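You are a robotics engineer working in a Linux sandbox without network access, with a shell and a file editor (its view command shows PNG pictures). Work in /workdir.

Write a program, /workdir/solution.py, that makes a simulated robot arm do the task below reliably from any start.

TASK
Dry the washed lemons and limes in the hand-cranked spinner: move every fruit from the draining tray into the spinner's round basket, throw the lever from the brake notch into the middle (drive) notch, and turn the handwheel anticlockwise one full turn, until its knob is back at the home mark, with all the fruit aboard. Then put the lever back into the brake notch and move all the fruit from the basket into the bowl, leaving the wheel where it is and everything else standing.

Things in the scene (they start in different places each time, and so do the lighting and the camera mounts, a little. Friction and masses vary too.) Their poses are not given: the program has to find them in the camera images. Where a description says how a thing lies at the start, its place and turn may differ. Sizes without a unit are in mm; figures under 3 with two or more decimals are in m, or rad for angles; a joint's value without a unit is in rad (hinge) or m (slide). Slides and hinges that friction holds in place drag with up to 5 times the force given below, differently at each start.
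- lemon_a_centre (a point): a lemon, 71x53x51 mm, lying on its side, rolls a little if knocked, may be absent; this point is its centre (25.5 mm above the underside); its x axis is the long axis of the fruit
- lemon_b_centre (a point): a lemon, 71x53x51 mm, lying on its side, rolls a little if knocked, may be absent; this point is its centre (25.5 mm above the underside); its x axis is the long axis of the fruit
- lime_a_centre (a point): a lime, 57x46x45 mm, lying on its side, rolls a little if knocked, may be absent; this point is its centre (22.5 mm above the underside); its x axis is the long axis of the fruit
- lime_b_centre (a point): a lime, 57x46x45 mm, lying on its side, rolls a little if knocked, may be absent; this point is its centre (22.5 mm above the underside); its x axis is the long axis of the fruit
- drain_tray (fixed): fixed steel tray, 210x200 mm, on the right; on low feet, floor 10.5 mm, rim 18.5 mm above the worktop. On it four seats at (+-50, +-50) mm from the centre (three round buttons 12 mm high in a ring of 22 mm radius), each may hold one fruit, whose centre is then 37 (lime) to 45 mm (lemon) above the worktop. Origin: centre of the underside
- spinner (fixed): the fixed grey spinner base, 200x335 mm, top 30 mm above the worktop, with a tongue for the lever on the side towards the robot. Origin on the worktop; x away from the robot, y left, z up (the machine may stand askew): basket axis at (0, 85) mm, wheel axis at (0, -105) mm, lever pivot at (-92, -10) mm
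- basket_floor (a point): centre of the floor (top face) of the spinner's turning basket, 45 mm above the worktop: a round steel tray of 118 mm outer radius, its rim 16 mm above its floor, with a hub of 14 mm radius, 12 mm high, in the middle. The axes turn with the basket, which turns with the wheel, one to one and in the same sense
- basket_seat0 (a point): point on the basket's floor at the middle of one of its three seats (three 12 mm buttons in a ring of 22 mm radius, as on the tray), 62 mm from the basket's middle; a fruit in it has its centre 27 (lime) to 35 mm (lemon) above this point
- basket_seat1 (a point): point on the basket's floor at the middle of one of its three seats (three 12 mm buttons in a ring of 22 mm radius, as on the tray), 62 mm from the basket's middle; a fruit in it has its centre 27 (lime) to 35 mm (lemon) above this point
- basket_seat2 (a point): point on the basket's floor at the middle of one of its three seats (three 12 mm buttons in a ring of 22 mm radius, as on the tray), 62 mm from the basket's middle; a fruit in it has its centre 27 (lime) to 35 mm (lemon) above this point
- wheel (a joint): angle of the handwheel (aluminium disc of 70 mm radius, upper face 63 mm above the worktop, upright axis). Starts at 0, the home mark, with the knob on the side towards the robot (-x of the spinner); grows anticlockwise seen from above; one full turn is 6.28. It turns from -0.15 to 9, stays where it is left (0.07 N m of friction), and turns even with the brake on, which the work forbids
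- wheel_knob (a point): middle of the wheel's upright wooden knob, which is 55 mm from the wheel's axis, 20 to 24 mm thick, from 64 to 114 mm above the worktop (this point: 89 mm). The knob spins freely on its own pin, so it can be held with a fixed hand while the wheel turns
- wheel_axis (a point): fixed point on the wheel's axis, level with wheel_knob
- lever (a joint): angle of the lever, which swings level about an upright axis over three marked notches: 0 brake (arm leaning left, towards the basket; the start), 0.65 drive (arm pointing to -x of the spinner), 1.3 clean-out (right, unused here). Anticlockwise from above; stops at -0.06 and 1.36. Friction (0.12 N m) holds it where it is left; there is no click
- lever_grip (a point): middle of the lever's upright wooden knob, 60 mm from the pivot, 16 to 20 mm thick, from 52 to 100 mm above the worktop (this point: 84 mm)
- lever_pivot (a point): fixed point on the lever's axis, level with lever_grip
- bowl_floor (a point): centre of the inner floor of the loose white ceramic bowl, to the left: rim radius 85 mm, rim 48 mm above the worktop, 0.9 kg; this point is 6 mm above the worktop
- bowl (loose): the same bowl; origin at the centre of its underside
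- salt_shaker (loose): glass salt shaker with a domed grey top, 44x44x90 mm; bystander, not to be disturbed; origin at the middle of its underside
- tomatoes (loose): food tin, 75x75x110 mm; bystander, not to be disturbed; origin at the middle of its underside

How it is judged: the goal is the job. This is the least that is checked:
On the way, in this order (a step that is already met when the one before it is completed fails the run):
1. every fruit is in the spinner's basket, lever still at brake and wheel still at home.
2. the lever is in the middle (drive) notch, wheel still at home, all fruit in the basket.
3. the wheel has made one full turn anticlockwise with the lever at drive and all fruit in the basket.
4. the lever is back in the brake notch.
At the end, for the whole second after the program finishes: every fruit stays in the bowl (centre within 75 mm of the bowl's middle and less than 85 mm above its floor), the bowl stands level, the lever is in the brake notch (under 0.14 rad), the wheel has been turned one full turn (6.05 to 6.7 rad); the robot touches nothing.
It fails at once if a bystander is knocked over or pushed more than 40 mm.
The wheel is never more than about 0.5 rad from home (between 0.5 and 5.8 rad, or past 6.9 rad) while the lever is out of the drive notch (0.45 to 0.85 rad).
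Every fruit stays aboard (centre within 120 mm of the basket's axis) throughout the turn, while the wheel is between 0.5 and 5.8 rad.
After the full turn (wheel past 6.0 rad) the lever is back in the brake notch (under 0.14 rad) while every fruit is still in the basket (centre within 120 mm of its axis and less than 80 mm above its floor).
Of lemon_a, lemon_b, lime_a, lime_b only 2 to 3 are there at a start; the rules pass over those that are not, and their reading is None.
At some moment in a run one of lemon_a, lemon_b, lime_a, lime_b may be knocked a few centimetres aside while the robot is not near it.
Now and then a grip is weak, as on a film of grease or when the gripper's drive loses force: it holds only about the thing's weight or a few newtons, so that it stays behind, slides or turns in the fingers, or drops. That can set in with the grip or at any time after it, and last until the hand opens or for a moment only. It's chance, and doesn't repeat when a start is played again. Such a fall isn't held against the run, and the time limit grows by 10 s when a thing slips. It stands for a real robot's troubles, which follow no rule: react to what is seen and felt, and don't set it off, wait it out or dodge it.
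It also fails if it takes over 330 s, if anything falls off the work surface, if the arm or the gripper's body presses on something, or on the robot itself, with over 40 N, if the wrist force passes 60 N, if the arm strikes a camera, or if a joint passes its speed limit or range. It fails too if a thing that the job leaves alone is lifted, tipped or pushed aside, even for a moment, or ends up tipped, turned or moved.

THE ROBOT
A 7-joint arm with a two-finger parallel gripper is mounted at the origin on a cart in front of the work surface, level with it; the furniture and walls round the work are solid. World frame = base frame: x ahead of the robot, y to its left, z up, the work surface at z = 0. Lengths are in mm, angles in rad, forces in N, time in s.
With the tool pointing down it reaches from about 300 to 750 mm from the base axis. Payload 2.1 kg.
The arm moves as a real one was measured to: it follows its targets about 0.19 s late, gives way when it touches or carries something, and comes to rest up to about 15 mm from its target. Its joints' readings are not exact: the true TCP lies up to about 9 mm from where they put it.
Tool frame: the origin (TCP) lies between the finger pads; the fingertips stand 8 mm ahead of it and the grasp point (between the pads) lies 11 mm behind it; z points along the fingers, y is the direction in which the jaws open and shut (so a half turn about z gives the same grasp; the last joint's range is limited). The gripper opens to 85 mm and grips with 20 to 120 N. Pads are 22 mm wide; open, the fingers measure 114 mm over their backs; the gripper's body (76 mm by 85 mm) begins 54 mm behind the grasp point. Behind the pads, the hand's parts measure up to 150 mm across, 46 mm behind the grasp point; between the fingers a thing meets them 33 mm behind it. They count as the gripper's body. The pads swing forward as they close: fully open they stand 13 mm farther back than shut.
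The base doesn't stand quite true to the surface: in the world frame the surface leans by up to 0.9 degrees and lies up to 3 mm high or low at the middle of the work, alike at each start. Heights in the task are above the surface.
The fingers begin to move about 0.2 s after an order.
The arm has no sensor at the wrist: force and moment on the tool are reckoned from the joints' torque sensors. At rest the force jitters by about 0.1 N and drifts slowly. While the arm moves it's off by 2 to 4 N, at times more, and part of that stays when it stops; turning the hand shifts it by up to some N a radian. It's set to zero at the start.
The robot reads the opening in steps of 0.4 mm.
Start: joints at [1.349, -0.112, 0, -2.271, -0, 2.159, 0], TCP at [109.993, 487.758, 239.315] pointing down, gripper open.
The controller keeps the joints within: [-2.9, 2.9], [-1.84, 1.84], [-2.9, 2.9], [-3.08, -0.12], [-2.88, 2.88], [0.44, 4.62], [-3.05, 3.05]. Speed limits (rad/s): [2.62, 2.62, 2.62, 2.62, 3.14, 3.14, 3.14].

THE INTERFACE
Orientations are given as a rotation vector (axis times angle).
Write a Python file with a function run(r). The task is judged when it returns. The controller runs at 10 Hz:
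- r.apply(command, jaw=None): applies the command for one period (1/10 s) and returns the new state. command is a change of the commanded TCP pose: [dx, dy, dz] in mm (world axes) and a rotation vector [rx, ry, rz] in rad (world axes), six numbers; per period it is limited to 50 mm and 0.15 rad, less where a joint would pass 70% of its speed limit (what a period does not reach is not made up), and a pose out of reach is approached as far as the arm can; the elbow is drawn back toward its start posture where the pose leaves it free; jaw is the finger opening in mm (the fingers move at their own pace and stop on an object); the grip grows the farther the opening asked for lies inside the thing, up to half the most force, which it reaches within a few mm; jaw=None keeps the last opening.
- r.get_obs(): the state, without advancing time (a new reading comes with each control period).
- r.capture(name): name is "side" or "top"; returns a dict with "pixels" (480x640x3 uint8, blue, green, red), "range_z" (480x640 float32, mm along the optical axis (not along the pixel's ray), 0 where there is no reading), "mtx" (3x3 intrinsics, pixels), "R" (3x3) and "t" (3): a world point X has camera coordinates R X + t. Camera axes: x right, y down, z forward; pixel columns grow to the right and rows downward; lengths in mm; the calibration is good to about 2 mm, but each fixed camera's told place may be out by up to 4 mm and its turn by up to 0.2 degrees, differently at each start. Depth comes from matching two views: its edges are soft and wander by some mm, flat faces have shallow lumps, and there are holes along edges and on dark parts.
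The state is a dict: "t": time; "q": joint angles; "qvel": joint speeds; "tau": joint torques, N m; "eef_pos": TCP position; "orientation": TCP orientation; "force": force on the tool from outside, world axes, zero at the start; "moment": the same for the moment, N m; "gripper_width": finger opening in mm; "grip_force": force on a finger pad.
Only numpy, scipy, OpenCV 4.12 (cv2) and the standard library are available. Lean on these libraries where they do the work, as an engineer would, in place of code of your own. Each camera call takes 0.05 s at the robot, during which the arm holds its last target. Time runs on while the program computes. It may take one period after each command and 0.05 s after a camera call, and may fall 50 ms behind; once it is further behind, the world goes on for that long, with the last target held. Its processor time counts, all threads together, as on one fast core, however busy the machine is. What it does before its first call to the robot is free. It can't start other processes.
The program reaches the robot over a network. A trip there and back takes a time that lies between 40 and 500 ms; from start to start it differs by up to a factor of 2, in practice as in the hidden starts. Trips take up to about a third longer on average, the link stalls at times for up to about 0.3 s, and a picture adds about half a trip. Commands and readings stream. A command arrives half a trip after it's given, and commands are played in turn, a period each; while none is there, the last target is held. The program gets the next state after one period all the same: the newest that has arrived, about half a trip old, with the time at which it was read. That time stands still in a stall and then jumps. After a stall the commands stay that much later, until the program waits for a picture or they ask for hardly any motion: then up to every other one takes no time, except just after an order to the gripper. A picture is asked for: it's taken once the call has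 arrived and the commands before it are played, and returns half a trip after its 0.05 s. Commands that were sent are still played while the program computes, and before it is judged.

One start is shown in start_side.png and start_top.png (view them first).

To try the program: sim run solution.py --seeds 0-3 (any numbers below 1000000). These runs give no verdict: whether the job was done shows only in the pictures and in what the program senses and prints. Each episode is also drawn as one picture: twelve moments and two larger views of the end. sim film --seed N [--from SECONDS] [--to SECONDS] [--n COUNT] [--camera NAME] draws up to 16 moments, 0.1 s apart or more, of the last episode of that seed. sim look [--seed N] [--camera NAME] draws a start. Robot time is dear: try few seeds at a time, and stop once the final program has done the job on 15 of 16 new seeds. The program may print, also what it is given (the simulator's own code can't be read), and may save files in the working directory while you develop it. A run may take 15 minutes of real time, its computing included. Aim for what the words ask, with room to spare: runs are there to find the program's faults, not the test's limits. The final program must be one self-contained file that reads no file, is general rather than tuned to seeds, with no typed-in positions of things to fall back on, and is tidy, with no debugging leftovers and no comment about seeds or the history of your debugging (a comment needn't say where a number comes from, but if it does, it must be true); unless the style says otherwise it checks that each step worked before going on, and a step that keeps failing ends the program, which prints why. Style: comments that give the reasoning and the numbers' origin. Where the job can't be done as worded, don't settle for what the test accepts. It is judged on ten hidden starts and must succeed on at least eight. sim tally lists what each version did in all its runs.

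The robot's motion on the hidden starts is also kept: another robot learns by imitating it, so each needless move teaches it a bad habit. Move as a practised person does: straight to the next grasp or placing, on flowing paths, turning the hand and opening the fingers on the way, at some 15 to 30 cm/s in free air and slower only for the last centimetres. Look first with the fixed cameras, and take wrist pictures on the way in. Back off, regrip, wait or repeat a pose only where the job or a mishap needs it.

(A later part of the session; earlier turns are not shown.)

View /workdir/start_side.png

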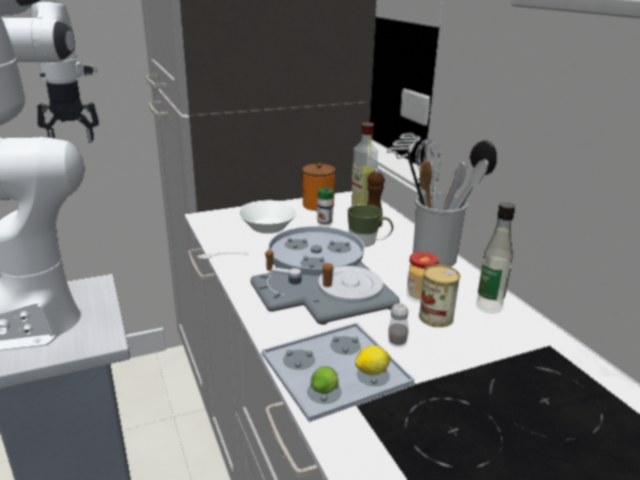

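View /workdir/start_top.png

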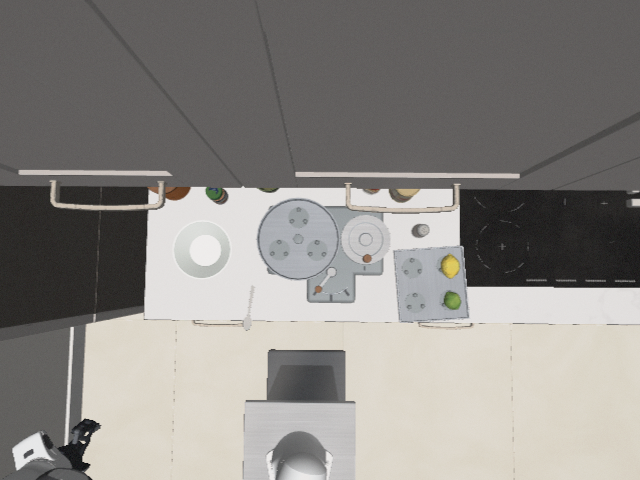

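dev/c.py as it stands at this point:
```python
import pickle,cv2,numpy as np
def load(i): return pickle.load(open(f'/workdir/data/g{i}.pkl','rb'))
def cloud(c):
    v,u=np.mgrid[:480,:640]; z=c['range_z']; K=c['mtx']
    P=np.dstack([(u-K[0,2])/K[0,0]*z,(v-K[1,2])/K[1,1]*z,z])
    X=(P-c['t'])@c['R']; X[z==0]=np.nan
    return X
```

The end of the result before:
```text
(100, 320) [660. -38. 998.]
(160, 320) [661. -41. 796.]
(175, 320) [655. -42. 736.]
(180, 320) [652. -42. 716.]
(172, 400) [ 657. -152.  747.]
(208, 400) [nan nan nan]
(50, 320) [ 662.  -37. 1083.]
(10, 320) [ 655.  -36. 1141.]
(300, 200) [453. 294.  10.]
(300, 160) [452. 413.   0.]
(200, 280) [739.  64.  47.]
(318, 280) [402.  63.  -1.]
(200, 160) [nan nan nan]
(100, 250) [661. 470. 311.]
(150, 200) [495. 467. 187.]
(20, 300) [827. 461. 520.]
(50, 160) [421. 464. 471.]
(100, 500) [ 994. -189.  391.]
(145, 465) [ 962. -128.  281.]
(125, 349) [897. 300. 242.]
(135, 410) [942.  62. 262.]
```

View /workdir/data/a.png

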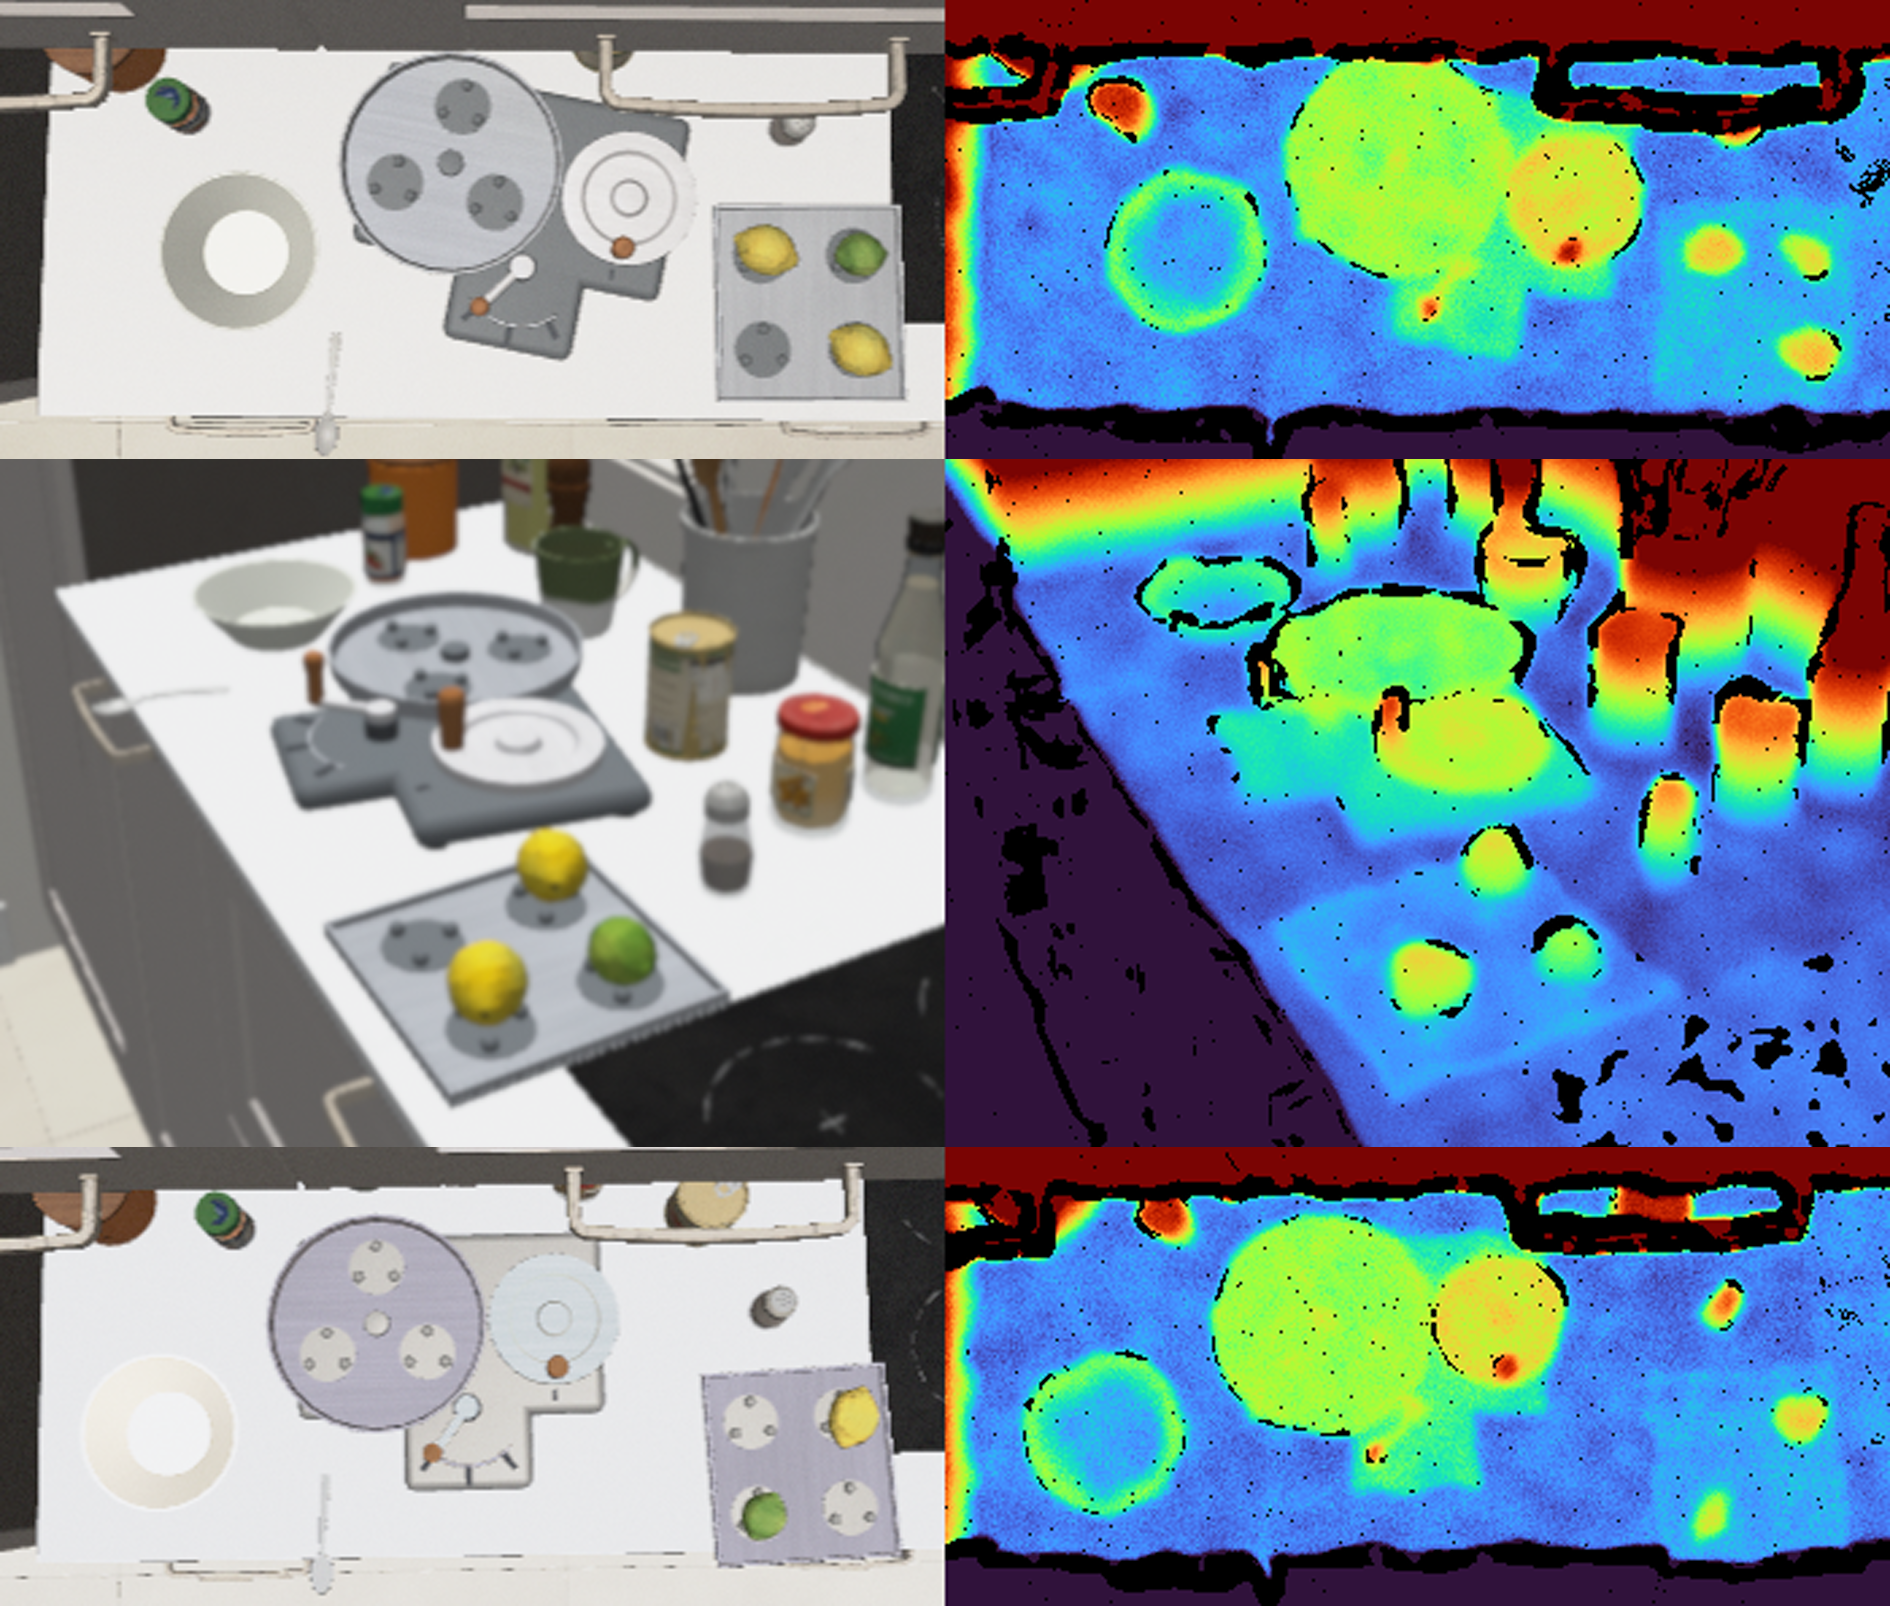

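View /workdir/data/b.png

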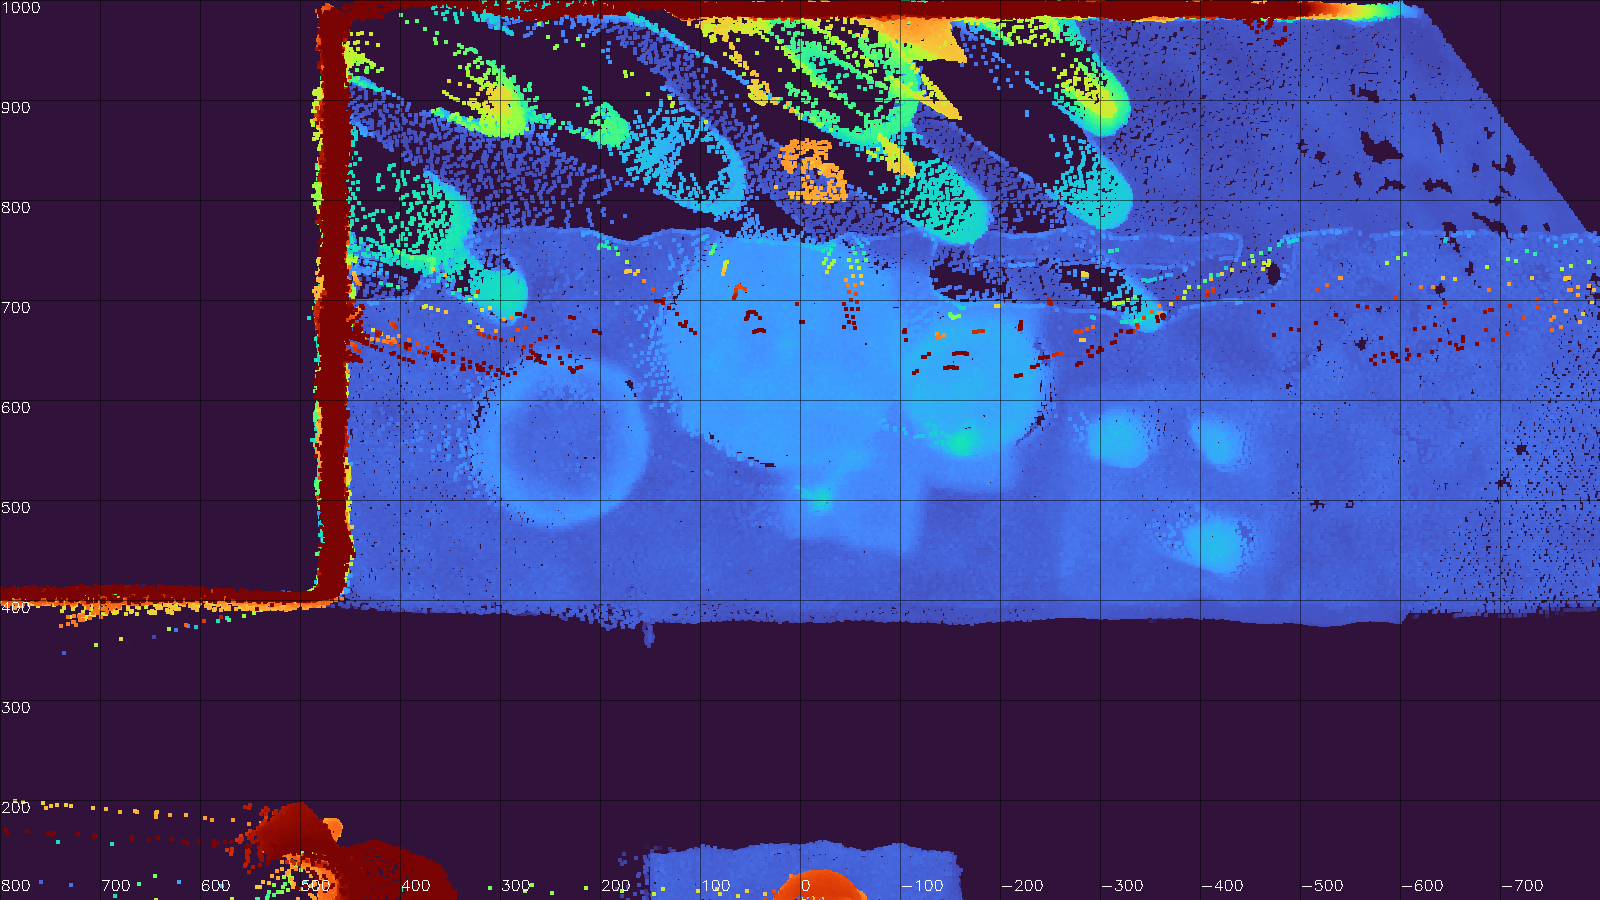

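```bash
cd /workdir; cat > dev/sysid.py <<'E'
import numpy as np, pickle, os
from scipy.spatial.transform import Rotation as Ro
def run(r):
    o=r.get_obs(); log=[]; caps=[]
    cmd=np.r_[109.993, 487.758, 239.315, 1.349]
    def step(p,jaw=None):
        nonlocal cmd,o
        d=p-cmd; o=r.apply([*d[:3],0,0,d[3]],jaw); cmd=p.copy(); log.append((cmd.copy(),o,jaw))
    def go(p,T,hold=8,jaw=None,cap=True):
        p=np.array(p,float); a=cmd.copy(); n=int(T*10)
        for k in range(1,n+1):
            s=k/n; s=s*s*s*(10-15*s+6*s*s); step(a+(p-a)*s,jaw)
        for k in range(hold): step(p,jaw)
        if cap: caps.append((o,r.capture('side'),r.capture('top')))
    caps.append((o,r.capture('side'),r.capture('top')))
    go([420,100,220,0.3],2.5,0,cap=False)
    go([500,-350,130,-0.6],2.5)
    go([500,-350,130,0.97],2.2)
    go([500,-350,130,0.97],0.1,12,jaw=0)
    go([520,-350,170,0.3],1.2,jaw=50)
    go([680,30,170,0],2.5,jaw=85)
    go([680,30,130,0],1)
    for k in range(20): step(cmd+[-1,0,0,0])
    for k in range(20): step(cmd+[0,1,0,0])
    go([520,250,150,0],2)
    i=0
    while os.path.exists(f'/workdir/data/s{i}.pkl'): i+=1
    pickle.dump((log,caps),open(f'/workdir/data/s{i}.pkl','wb'))
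E
sim run dev/sysid.py --seeds 0; sim run dev/sysid.py --seeds 1
cat > dev/v3.py <<'E'
from c import *
from scipy.spatial.transform import Rotation as Ro
np.set_printoptions(precision=1,suppress=True,linewidth=200)
log,caps=pickle.load(open('data/s0.pkl','rb'))
for k,(c,o,j) in enumerate(log):
    R=Ro.from_rotvec(o['orientation']).as_matrix()
    if k%2==0 or 85<k<105:print(k,round(o['t'],2),c[:3],o['eef_pos']-c[:3],'%.3f'%(np.arctan2(R[1,0],R[0,0])-c[3]),R[:2,2]*1000,o['force'],j,round(o['gripper_width'],1),round(o['grip_force']))
def proj(c,X):
    p=c['mtx']@(c['R']@X+c['t']);return p[:2]/p[2]
rows=[]
for s in (0,1):
  log,caps=pickle.load(open(f'data/s{s}.pkl','rb'))
  t=[]
  for o,sd,tp in caps:
    R=Ro.from_rotvec(o['orientation']).as_matrix();p=o['eef_pos']
    u=proj(sd,p+[0,0,80]);S=3
    im=cv2.warpAffine(sd['pixels'],np.array([[S,0,230-S*u[0]],[0,S,230-S*u[1]]]),(460,460),flags=cv2.INTER_CUBIC)
    w=o['gripper_width']/2
    for q in ([0,0,0],[0,w,0],[0,-w,0],[0,0,-65],[0,0,-140]):
        a=(proj(sd,p+R@q)-u)*S+230; cv2.circle(im,tuple(a.round().astype(int)),2,(0,0,255),-1)
    t.append(im)
  rows+= [np.hstack(t[:4]),np.hstack(t[4:8])]
cv2.imwrite('data/a.png',np.vstack(rows))
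t=[c[2]['pixels'] for c in caps]
cv2.imwrite('data/b.png',np.vstack([np.hstack([t[0],t[1],t[2]]),np.hstack([t[4],t[6],t[7]])]))
E
python3 dev/v3.py
```

View /workdir/data/a.png

View /workdir/data/b.png

```text
seed 0: ran (28.94 s)
  peaks (forces smoothed over 0.04 s; joint_speed as a share of its limit): {'wrist_N': 0.88, 'joint_speed': 0.39}
seed 0 drawn, picture: /workdir/pics/film_13_0.png
1 run
seed 1: ran (30.57 s)
  peaks (forces smoothed over 0.04 s; joint_speed as a share of its limit): {'wrist_N': 1.62, 'joint_speed': 0.39}
seed 1 drawn, picture: /workdir/pics/film_14_1.png
1 run
0 0.47 [110.2 487.5 239.3] [-0.3 -0.4 -1.3] 0.001 [-0.7 -2.9] [-0.1 -0.3 -0. ] None 85.6 0
2 0.68 [114.4 482.2 239. ] [-4.6  5.  -1. ] 0.015 [-0.6 -2.8] [-0.  -0.3 -0.1] None 85.6 0
4 0.88 [127.9 465.3 238.2] [-17.3  21.   -0.9] 0.059 [-1.1 -4.4] [-0.3  0.3  0.9] None 85.6 0
6 1.07 [152.7 434.4 236.7] [-35.2  46.6  -2.6] 0.125 [ -3.7 -11.4] [-1.7  0.9 -0.5] None 85.6 0
8 1.27 [187.8 390.5 234.5] [-52.3  72.1  -3.8] 0.187 [-10.1 -19.9] [-1.6  1.2  1.1] None 85.6 0
10 1.48 [230.5 337.1 231.8] [-64.9  91.1  -2.2] 0.236 [-17.6 -23.4] [-2.   1.7 -1.5] None 85.6 0
12 1.68 [276.6 279.4 228.9] [-70.3 100.2  -0.2] 0.264 [-19.4 -24.5] [-1.3  1.3 -0.7] None 85.6 0
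14 1.87 [321.6 223.1 226.1] [-71.7 101.    0.9] 0.275 [-21.  -22.1] [-0.   2.2 -2.4] None 85.6 0
16 2.08 [360.9 173.9 223.7] [-64.5  87.    1.4] 0.246 [-23.5 -16.5] [-0.  -0.4 -0.4] None 85.6 0
18 2.27 [391.1 136.2 221.8] [-54.6  69.    1.6] 0.196 [-22.8  -8.1] [-0.2 -0.5 -0.2] None 85.6 0
20 2.47 [410.2 112.3 220.6] [-45.5  48.3   1.2] 0.135 [-18.    4.9] [ 2.3 -1.5 -0.9] None 85.6 0
22 2.67 [418.6 101.8 220.1] [-29.9  24.5   0.5] 0.063 [-13.    8.3] [ 2.1 -0.8 -0.8] None 85.6 0
24 2.88 [420. 100. 220.] [-15.    6.5  -0.9] 0.016 [-10.2  -1.5] [ 2.8 -2.1 -1.2] None 85.6 0
26 3.08 [420.4  98.  219.6] [-7.8 -0.8 -2.3] -0.000 [-10.6  -9.5] [ 5.  -1.5 -1.9] None 85.6 0
28 3.27 [422.5  85.7 217.1] [-8.6  9.7 -0.2] 0.020 [-10.3 -14.5] [ 3.1 -2.4 -0.9] None 85.6 0
30 3.47 [427.5  58.  211.6] [-12.6  34.    5.2] 0.067 [ -9.9 -15.9] [0.3 0.1 0.5] None 85.6 0
32 3.67 [435.2  14.3 202.9] [-15.8  60.6  11.9] 0.120 [-10.  -17.3] [ 1.2 -0.2 -0.6] None 85.6 0
34 3.86 [445.4 -42.8 191.4] [-19.6  89.3  18.8] 0.176 [-10.1 -19.1] [ 1.6 -2.3 -0. ] None 85.6 0
36 4.08 [ 457.  -108.1  178.4] [-23.4 104.1  21.3] 0.206 [ -9.4 -16.5] [ 2.8 -2.2 -0.6] None 85.6 0
38 4.28 [ 468.9 -175.1  165. ] [-28.5 111.9  22.4] 0.221 [-8.  -8.8] [ 2.1 -1.7 -1.2] None 85.6 0
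40 4.47 [ 479.9 -237.1  152.6] [-29.8 110.   23.6] 0.212 [-4.8 -0.1] [ 2.5 -3.  -0.6] None 85.6 0
42 4.67 [ 489.  -288.1  142.4] [-28.1  97.5  22.2] 0.182 [-3.4  4.9] [ 2.4 -3.   0. ] None 85.6 0
44 4.88 [ 495.4 -323.9  135.2] [-23.6  75.2  17.6] 0.136 [-3.3  3. ] [ 2.1 -4.  -1.5] None 85.6 0
46 5.08 [ 498.9 -343.6  131.3] [-17.8  44.9  10.4] 0.082 [-1.5 -9.7] [ 1.5 -7.5 -0.1] None 85.6 0
48 5.28 [ 500.  -349.7  130.1] [-11.4  17.8   2.7] 0.039 [ -0.3 -20.8] [ 1.8 -6.1 -1.1] None 85.6 0
50 5.47 [ 500. -350.  130.] [-7.1  2.3 -2.5] 0.021 [ -2.2 -22.4] [ 1.9 -6.  -0.6] None 85.6 0
52 5.67 [ 500. -350.  130.] [-3.9 -0.6 -3.8] 0.014 [  1.7 -16.8] [ 1.8 -6.5 -0.9] None 85.6 0
54 5.88 [ 500. -350.  130.] [-1.4  1.  -4.3] 0.010 [ 7.4 -9. ] [ 2.5 -5.6 -1.1] None 85.6 0
56 6.07 [ 500. -350.  130.] [-0.2  2.1 -5.2] 0.007 [10.8 -2.5] [ 2.  -5.6 -1.1] None 85.6 0
58 6.72 [ 500. -350.  130.] [ 0.4  1.4 -6.6] 0.005 [9.7 0.2] [ 2.4 -5.  -0.9] None 85.6 0
60 6.92 [ 500. -350.  130.] [ 0.7  1.7 -6.6] -0.025 [9.4 0.1] [ 1.7 -4.5 -0.6] None 85.6 0
62 7.12 [ 500. -350.  130.] [ 0.9  1.8 -7.1] -0.112 [ 7.4 -0.7] [ 1.  -4.7 -0.6] None 85.6 0
64 7.33 [ 500. -350.  130.] [ 1.3  2.  -7.8] -0.229 [ 4.4 -2.3] [ 2.1 -7.2 -1.5] None 85.6 0
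66 7.53 [ 500. -350.  130.] [ 1.6  1.9 -8.5] -0.328 [ 3.4 -1.4] [ 3.8 -4.6  0.3] None 85.6 0
68 7.72 [ 500. -350.  130.] [ 1.8  1.6 -9.1] -0.394 [2.9 0. ] [ 2.7 -3.7 -2.1] None 85.6 0
70 7.92 [ 500. -350.  130.] [ 1.9  1.5 -9.5] -0.424 [2.9 1.5] [ 3.5 -2.2 -1. ] None 85.6 0
72 8.12 [ 500. -350.  130.] [ 2.   1.6 -9.3] -0.382 [3.7 3. ] [ 1.9 -1.7  0.1] None 85.6 0
74 8.32 [ 500. -350.  130.] [ 2.1  1.7 -9.1] -0.313 [4.5 4. ] [ 1.3 -3.5  1.8] None 85.6 0
76 8.52 [ 500. -350.  130.] [ 2.2  1.9 -9.1] -0.217 [5.  4.9] [ 1.5 -1.5 -0.1] None 85.6 0
78 8.72 [ 500. -350.  130.] [ 2.3  2.  -9.1] -0.106 [5.4 5.4] [ 0.9 -0.6  0. ] None 85.6 0
80 8.93 [ 500. -350.  130.] [ 2.4  2.1 -9.1] -0.041 [5.5 5.5] [ 0.7 -0.1  0.1] None 85.6 0
82 9.12 [ 500. -350.  130.] [ 2.4  2.2 -9. ] -0.022 [5.5 5.5] [-1.1 -1.6 -0.2] None 85.6 0
84 9.32 [ 500. -350.  130.] [ 2.4  2.2 -9. ] -0.019 [5.5 5.5] [-0.8 -1.4  0.3] None 85.6 0
86 9.52 [ 500. -350.  130.] [ 2.5  2.2 -9.1] -0.018 [5.5 5.5] [-0.6 -1.5 -0.1] None 85.6 0
87 9.62 [ 500. -350.  130.] [ 2.4  2.2 -9.1] -0.018 [5.5 5.5] [-0.6 -1.5  0.1] None 85.6 0
88 10.19 [ 500. -350.  130.] [ 2.4  2.2 -9. ] -0.017 [5.5 5.5] [-0.5 -1.9  0.4] 0 85.6 0
89 10.28 [ 500. -350.  130.] [ 2.4  2.2 -9. ] -0.017 [5.5 5.5] [-0.5 -2.   0.3] 0 85.6 0
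90 10.39 [ 500. -350.  130.] [ 2.4  2.2 -9. ] -0.017 [5.5 5.5] [-0.6 -2.   0.2] 0 85.6 0
91 10.49 [ 500. -350.  130.] [ 2.4  2.1 -9. ] -0.017 [5.6 5.4] [-0.6 -1.8  0.2] 0 74.4 0
92 10.59 [ 500. -350.  130.] [ 2.5  2.2 -9. ] -0.017 [5.5 5.5] [-0.5 -1.7  0.3] 0 60.3 0
93 10.69 [ 500. -350.  130.] [ 2.4  2.2 -9. ] -0.017 [5.5 5.5] [-0.5 -1.7  0.4] 0 45.4 0
94 10.78 [ 500. -350.  130.] [ 2.4  2.2 -9. ] -0.017 [5.5 5.5] [-0.6 -1.8  0.5] 0 30.9 0
95 10.88 [ 500. -350.  130.] [ 2.5  2.2 -9. ] -0.016 [5.6 5.5] [-0.6 -1.7  0.6] 0 14.9 0
96 10.99 [ 500. -350.  130.] [ 2.5  2.2 -9. ] -0.016 [5.6 5.5] [-0.5 -1.6  0.3] 0 0.4 0
97 11.08 [ 500. -350.  130.] [ 2.4  2.2 -9. ] -0.016 [5.5 5.5] [-0.6 -1.8  0.2] 0 0.0 0
98 11.19 [ 500. -350.  130.] [ 2.5  2.2 -9. ] -0.016 [5.5 5.5] [-0.7 -1.7  0.2] 0 0.0 0
99 11.29 [ 500. -350.  130.] [ 2.4  2.1 -9. ] -0.016 [5.5 5.5] [-0.8 -1.8  0.1] 0 0.0 0
100 11.38 [ 500. -350.  130.] [ 2.4  2.1 -9. ] -0.016 [5.6 5.5] [-0.9 -1.8  0.2] 0 0.0 0
101 11.91 [ 500.1 -350.   130.2] [ 2.3  2.2 -9.2] -0.012 [5.6 5.5] [-0.7 -1.6  0.1] 50 0.0 0
102 12.0 [ 500.7 -350.   131.4] [  1.7   2.2 -10.4] 0.008 [5.5 5.5] [-0.6 -1.6  0.1] 50 0.0 0
103 12.11 [ 502.1 -350.   134.1] [  0.4   2.2 -13.1] 0.054 [5.5 5.5] [-0.6 -1.6  0.1] 50 0.0 0
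104 12.21 [ 504.2 -350.   138.4] [ -1.6   2.1 -17.2] 0.125 [5.9 5.2] [-0.6 -1.3 -0.4] 50 10.8 0
106 12.41 [ 510. -350.  150.] [ -5.7   0.6 -25.6] 0.265 [9.1 2.5] [-0.5 -0.  -2.8] 50 40.9 0
108 12.61 [ 515.8 -350.   161.6] [ -8.   -1.3 -28. ] 0.310 [ 6.6 -2.5] [ 1.7 -0.5 -1.8] 50 49.8 0
110 12.81 [ 519.3 -350.   168.6] [ -5.5  -1.8 -21.8] 0.238 [ 3.5 -9.2] [ 2.3 -0.5 -1.5] 50 49.8 0
112 13.0 [ 520. -350.  170.] [ -1.2  -1.9 -12.9] 0.113 [  2.6 -12.9] [ 3.1 -1.1 -0.3] 50 49.8 0
114 13.2 [ 520. -350.  170.] [ 1.1 -2.3 -8.5] 0.037 [  2.8 -13.7] [ 2.  -2.4 -0.8] 50 49.8 0
116 13.41 [ 520. -350.  170.] [ 1.  -2.4 -8.2] 0.019 [  2.4 -13.6] [ 0.1 -3.  -1.4] 50 49.8 0
118 13.61 [ 520. -350.  170.] [ 1.  -2.4 -8.2] 0.016 [  2.3 -13.5] [ 0.1 -2.7 -1.3] 50 49.8 0
120 13.81 [ 520. -350.  170.] [ 1.  -2.4 -8.2] 0.016 [  2.3 -13.5] [ 0.3 -2.9 -1.4] 50 49.8 0
122 14.44 [ 520.7 -348.3  170. ] [ 0.3 -4.1 -8.2] 0.016 [  2.3 -13.5] [ 0.1 -2.6 -1.3] 85 49.8 0
124 14.64 [ 525.1 -337.9  170. ] [ -4.1 -14.4  -8.2] 0.023 [  2.3 -13.5] [ 0.2 -3.  -1.7] 85 63.2 0
126 14.84 [ 534.9 -314.6  170. ] [-12.  -35.   -8.2] 0.034 [  2.8 -12.5] [ 1.  -3.6 -0.9] 85 84.8 0
128 15.04 [ 550.5 -277.6  170. ] [-17.6 -56.2  -8.3] 0.049 [ 4.8 -9.2] [ 0.6 -4.4 -0.1] 85 84.8 0
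130 15.23 [ 570.8 -229.4  170. ] [-21.8 -74.   -8.3] 0.064 [ 6.6 -3.4] [ 3.1 -3.3 -0.9] 85 84.8 0
132 15.44 [ 594.  -174.2  170. ] [-24.5 -80.8  -8. ] 0.072 [7.7 5. ] [ 1.2 -3.6 -1. ] 85 84.8 0
134 15.64 [ 617.8 -117.7  170. ] [-26.7 -81.1  -7.5] 0.075 [ 9.9 12.8] [ 5.6 -2.7 -2.9] 85 84.8 0
136 15.84 [639.9 -65.3 170. ] [-30.8 -73.6  -6.3] 0.073 [11.3 14.3] [ 1.6 -3.3  0.1] 85 84.8 0
138 16.04 [658.  -22.3 170. ] [-31.8 -62.4  -2.1] 0.066 [14.5 13.2] [ 2.7 -5.2 -0.6] 85 84.8 0
140 16.23 [670.7   8.  170. ] [-27.3 -47.8  -0.9] 0.054 [14.3 13.5] [ 1.9 -3.1  1.4] 85 84.8 0
142 16.4 [677.7  24.6 170. ] [-21.2 -32.8  -1.9] 0.042 [12.7 13.9] [ 2.  -4.3 -1.7] 85 84.8 0
144 16.64 [679.9  29.8 170. ] [-9.9 -8.5 -3.2] 0.021 [10.9 15.3] [ 1.1 -2.  -1.3] 85 84.8 0
146 16.84 [680.  30. 170.] [-4.4  1.3 -3.7] 0.012 [10.3 16.8] [ 3.3 -3.9 -0.6] 85 84.8 0
148 17.04 [680.  30. 170.] [-2.5  2.5 -3.8] 0.009 [10.1 17.1] [ 2.9 -5.2 -0.1] 85 84.8 0
150 17.24 [680.  30. 170.] [-2.2  1.3 -3.7] 0.008 [10.1 15.7] [ 2.4 -4.7 -0.6] 85 84.8 0
152 17.44 [680.  30. 170.] [-2.2  0.8 -3.7] 0.008 [10.2 13.3] [ 2.6 -5.6 -1. ] 85 84.8 0
154 18.07 [680.   30.  169.7] [-2.1  0.3 -3.4] 0.008 [10.4  8.5] [ 1.7 -4.3 -1.8] None 84.8 0
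156 18.27 [680.   30.  163.5] [-2.1  0.1  2.7] 0.008 [10.4  8.1] [ 1.8 -4.6 -2. ] None 84.8 0
158 18.48 [680.  30. 150.] [-2.5 -0.2 14.4] 0.008 [7.8 6.5] [ 3.4 -4.5  0.3] None 84.8 0
160 18.68 [680.   30.  136.5] [-4.7 -0.5 19.3] 0.008 [-4.8  4.6] [ 3.  -2.4 -0.2] None 84.8 0
162 18.87 [680.   30.  130.3] [-5.7 -0.6 12.3] 0.008 [-15.2   3.4] [ 3.7 -5.4  0.2] None 84.8 0
164 19.07 [680.  30. 130.] [-4.8 -0.7  0.4] 0.008 [-17.6   2.6] [ 3.7 -4.8 -0.7] None 84.8 0
166 19.27 [680.  30. 130.] [-4.6 -0.9 -2.7] 0.008 [-18.1   1.3] [ 3.  -2.1 -0.5] None 84.8 0
168 19.47 [680.  30. 130.] [-4.4 -1.1 -2.7] 0.008 [-17.4   0.2] [ 2.4 -2.5 -0.8] None 84.8 0
170 19.67 [680.  30. 130.] [-4.3 -1.2 -2.7] 0.008 [-17.3  -1. ] [ 2.9 -1.7 -0.3] None 84.8 0
172 20.3 [679.  30. 130.] [-3.3 -1.6 -2.8] 0.008 [-17.2  -3.3] [ 2.9 -1.7  0.2] None 84.8 0
174 20.49 [677.  30. 130.] [-1.3 -1.6 -2.8] 0.008 [-17.2  -3.4] [ 3.2 -1.9 -0.1] None 84.8 0
176 20.69 [675.  30. 130.] [ 0.7 -1.7 -2.8] 0.008 [-17.   -4.1] [ 3.6 -1.9 -0.2] None 84.8 0
178 20.89 [673.  30. 130.] [ 2.6 -1.6 -3.1] 0.009 [-16.7  -4.8] [ 3.  -2.3 -0.1] None 84.8 0
180 21.1 [671.  30. 130.] [ 3.9 -1.7 -4.7] 0.009 [-17.   -5.6] [ 3.  -2.7  0. ] None 84.8 0
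182 21.29 [669.  30. 130.] [ 5.1 -1.7 -6.2] 0.009 [-17.3  -6.2] [ 2.6 -2.   0.4] None 84.8 0
184 21.5 [667.  30. 130.] [ 5.8 -1.8 -7.2] 0.009 [-17.5  -6.8] [ 3.2 -1.6 -0.2] None 84.8 0
186 21.7 [665.  30. 130.] [ 6.  -1.8 -7.1] 0.010 [-17.5  -7.5] [ 3.5 -2.5 -1.6] None 84.8 0
188 21.9 [663.  30. 130.] [ 6.  -1.9 -6.8] 0.010 [-17.4  -8.1] [ 4.1 -2.7 -0.4] None 84.8 0
190 22.08 [661.  30. 130.] [ 6.2 -2.1 -6.9] 0.010 [-17.5  -8.6] [ 3.4 -2.6 -0.3] None 84.8 0
192 22.15 [660.  31. 130.] [ 6.5 -3.1 -6.9] 0.010 [-17.5  -8.8] [ 3.5 -2.8 -0.9] None 84.8 0
194 22.5 [660.  33. 130.] [ 3.1 -5.1 -6.9] 0.010 [-17.7  -9.2] [ 3.9 -2.5 -0.9] None 84.8 0
196 22.7 [660.  35. 130.] [ 2.4 -6.3 -6.6] 0.011 [-17.7  -9. ] [ 4.1 -3.6 -2.1] None 84.8 0
198 22.88 [660.  37. 130.] [ 2.3 -6.4 -6.6] 0.014 [-17.7  -8.6] [ 3.7 -2.  -0.8] None 84.8 0
200 23.1 [660.  39. 130.] [ 2.2 -6.1 -6.6] 0.016 [-17.7  -8.4] [ 3.4 -5.6 -0. ] None 84.8 0
202 23.3 [660.  41. 130.] [ 2.1 -6.1 -6.6] 0.016 [-17.6  -8.4] [ 2.4 -3.8 -0.7] None 84.8 0
204 23.5 [660.  43. 130.] [ 2.  -6.1 -6.6] 0.016 [-17.6  -8.5] [ 2.4 -3.7 -0.7] None 84.8 0
206 23.7 [660.  45. 130.] [ 1.9 -6.1 -6.6] 0.016 [-17.6  -8.5] [ 1.9 -5.6 -0.2] None 84.8 0
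208 23.89 [660.  47. 130.] [ 1.8 -6.2 -6.6] 0.016 [-17.6  -8.6] [ 2.7 -5.4 -1.9] None 84.8 0
210 24.06 [660.  49. 130.] [ 1.7 -6.6 -6.6] 0.016 [-17.6  -8.7] [ 3.2 -5.  -3.3] None 84.8 0
212 24.3 [659.8  50.2 130. ] [ 1.7 -5.4 -6.6] 0.016 [-17.5  -8.7] [ 3.9 -5.6 -1.8] None 84.8 0
214 24.5 [656.3  55.3 130.5] [ 5.1 -8.6 -7.1] 0.016 [-17.5  -8.8] [ 2.3 -5.3 -0.9] None 84.8 0
216 24.7 [645.5  70.7 132.1] [ 15.8 -22.7  -8.7] 0.016 [-17.5  -8.9] [ 1.7 -3.7 -0.3] None 84.8 0
218 24.9 [627.1  97.  134.7] [ 33.1 -45.9 -11.3] 0.016 [-17.3  -8.9] [ 1.6 -4.7 -0.6] None 84.8 0
220 25.09 [603.  131.4 138.1] [ 50.8 -68.6 -14.5] 0.015 [-17.2  -9.5] [ 3.7 -4.4 -1.6] None 84.8 0
222 25.29 [577.  168.6 141.9] [ 62.4 -81.8 -16.3] 0.014 [-17.4 -10.8] [ 3.5 -4.2 -0.3] None 84.8 0
224 25.5 [552.9 203.  145.3] [ 63.4 -79.9 -16. ] 0.013 [-18.2  -9.5] [ 2.5 -3.8 -0.1] None 84.8 0
226 25.69 [534.5 229.3 147.9] [ 56.2 -68.6 -14.5] 0.013 [-19.7  -6.8] [ 2.6 -4.7 -0.3] None 84.8 0
228 25.9 [523.7 244.7 149.5] [ 39.2 -45.9 -11.7] 0.012 [-21.   -5.1] [ 3.9 -4.5 -2.5] None 84.8 0
230 26.1 [520.2 249.8 150. ] [ 21.2 -23.1  -8.8] 0.011 [-21.6  -4.9] [ 3.4 -4.4 -0.1] None 84.8 0
232 26.3 [520. 250. 150.] [ 8.  -6.8 -6.8] 0.011 [-21.4  -5.6] [ 2.8 -3.9 -3. ] None 84.8 0
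234 26.5 [520. 250. 150.] [ 2.8 -1.1 -6. ] 0.010 [-20.9  -6.4] [ 1.5 -5.  -0.3] None 84.8 0
236 26.69 [520. 250. 150.] [ 2.2 -0.8 -6.1] 0.010 [-20.9  -6.5] [ 1.9 -5.1 -1.2] None 84.8 0
238 26.9 [520. 250. 150.] [ 2.1 -0.7 -6.1] 0.010 [-20.9  -6.5] [ 2.1 -5.7 -1.2] None 84.8 0
```

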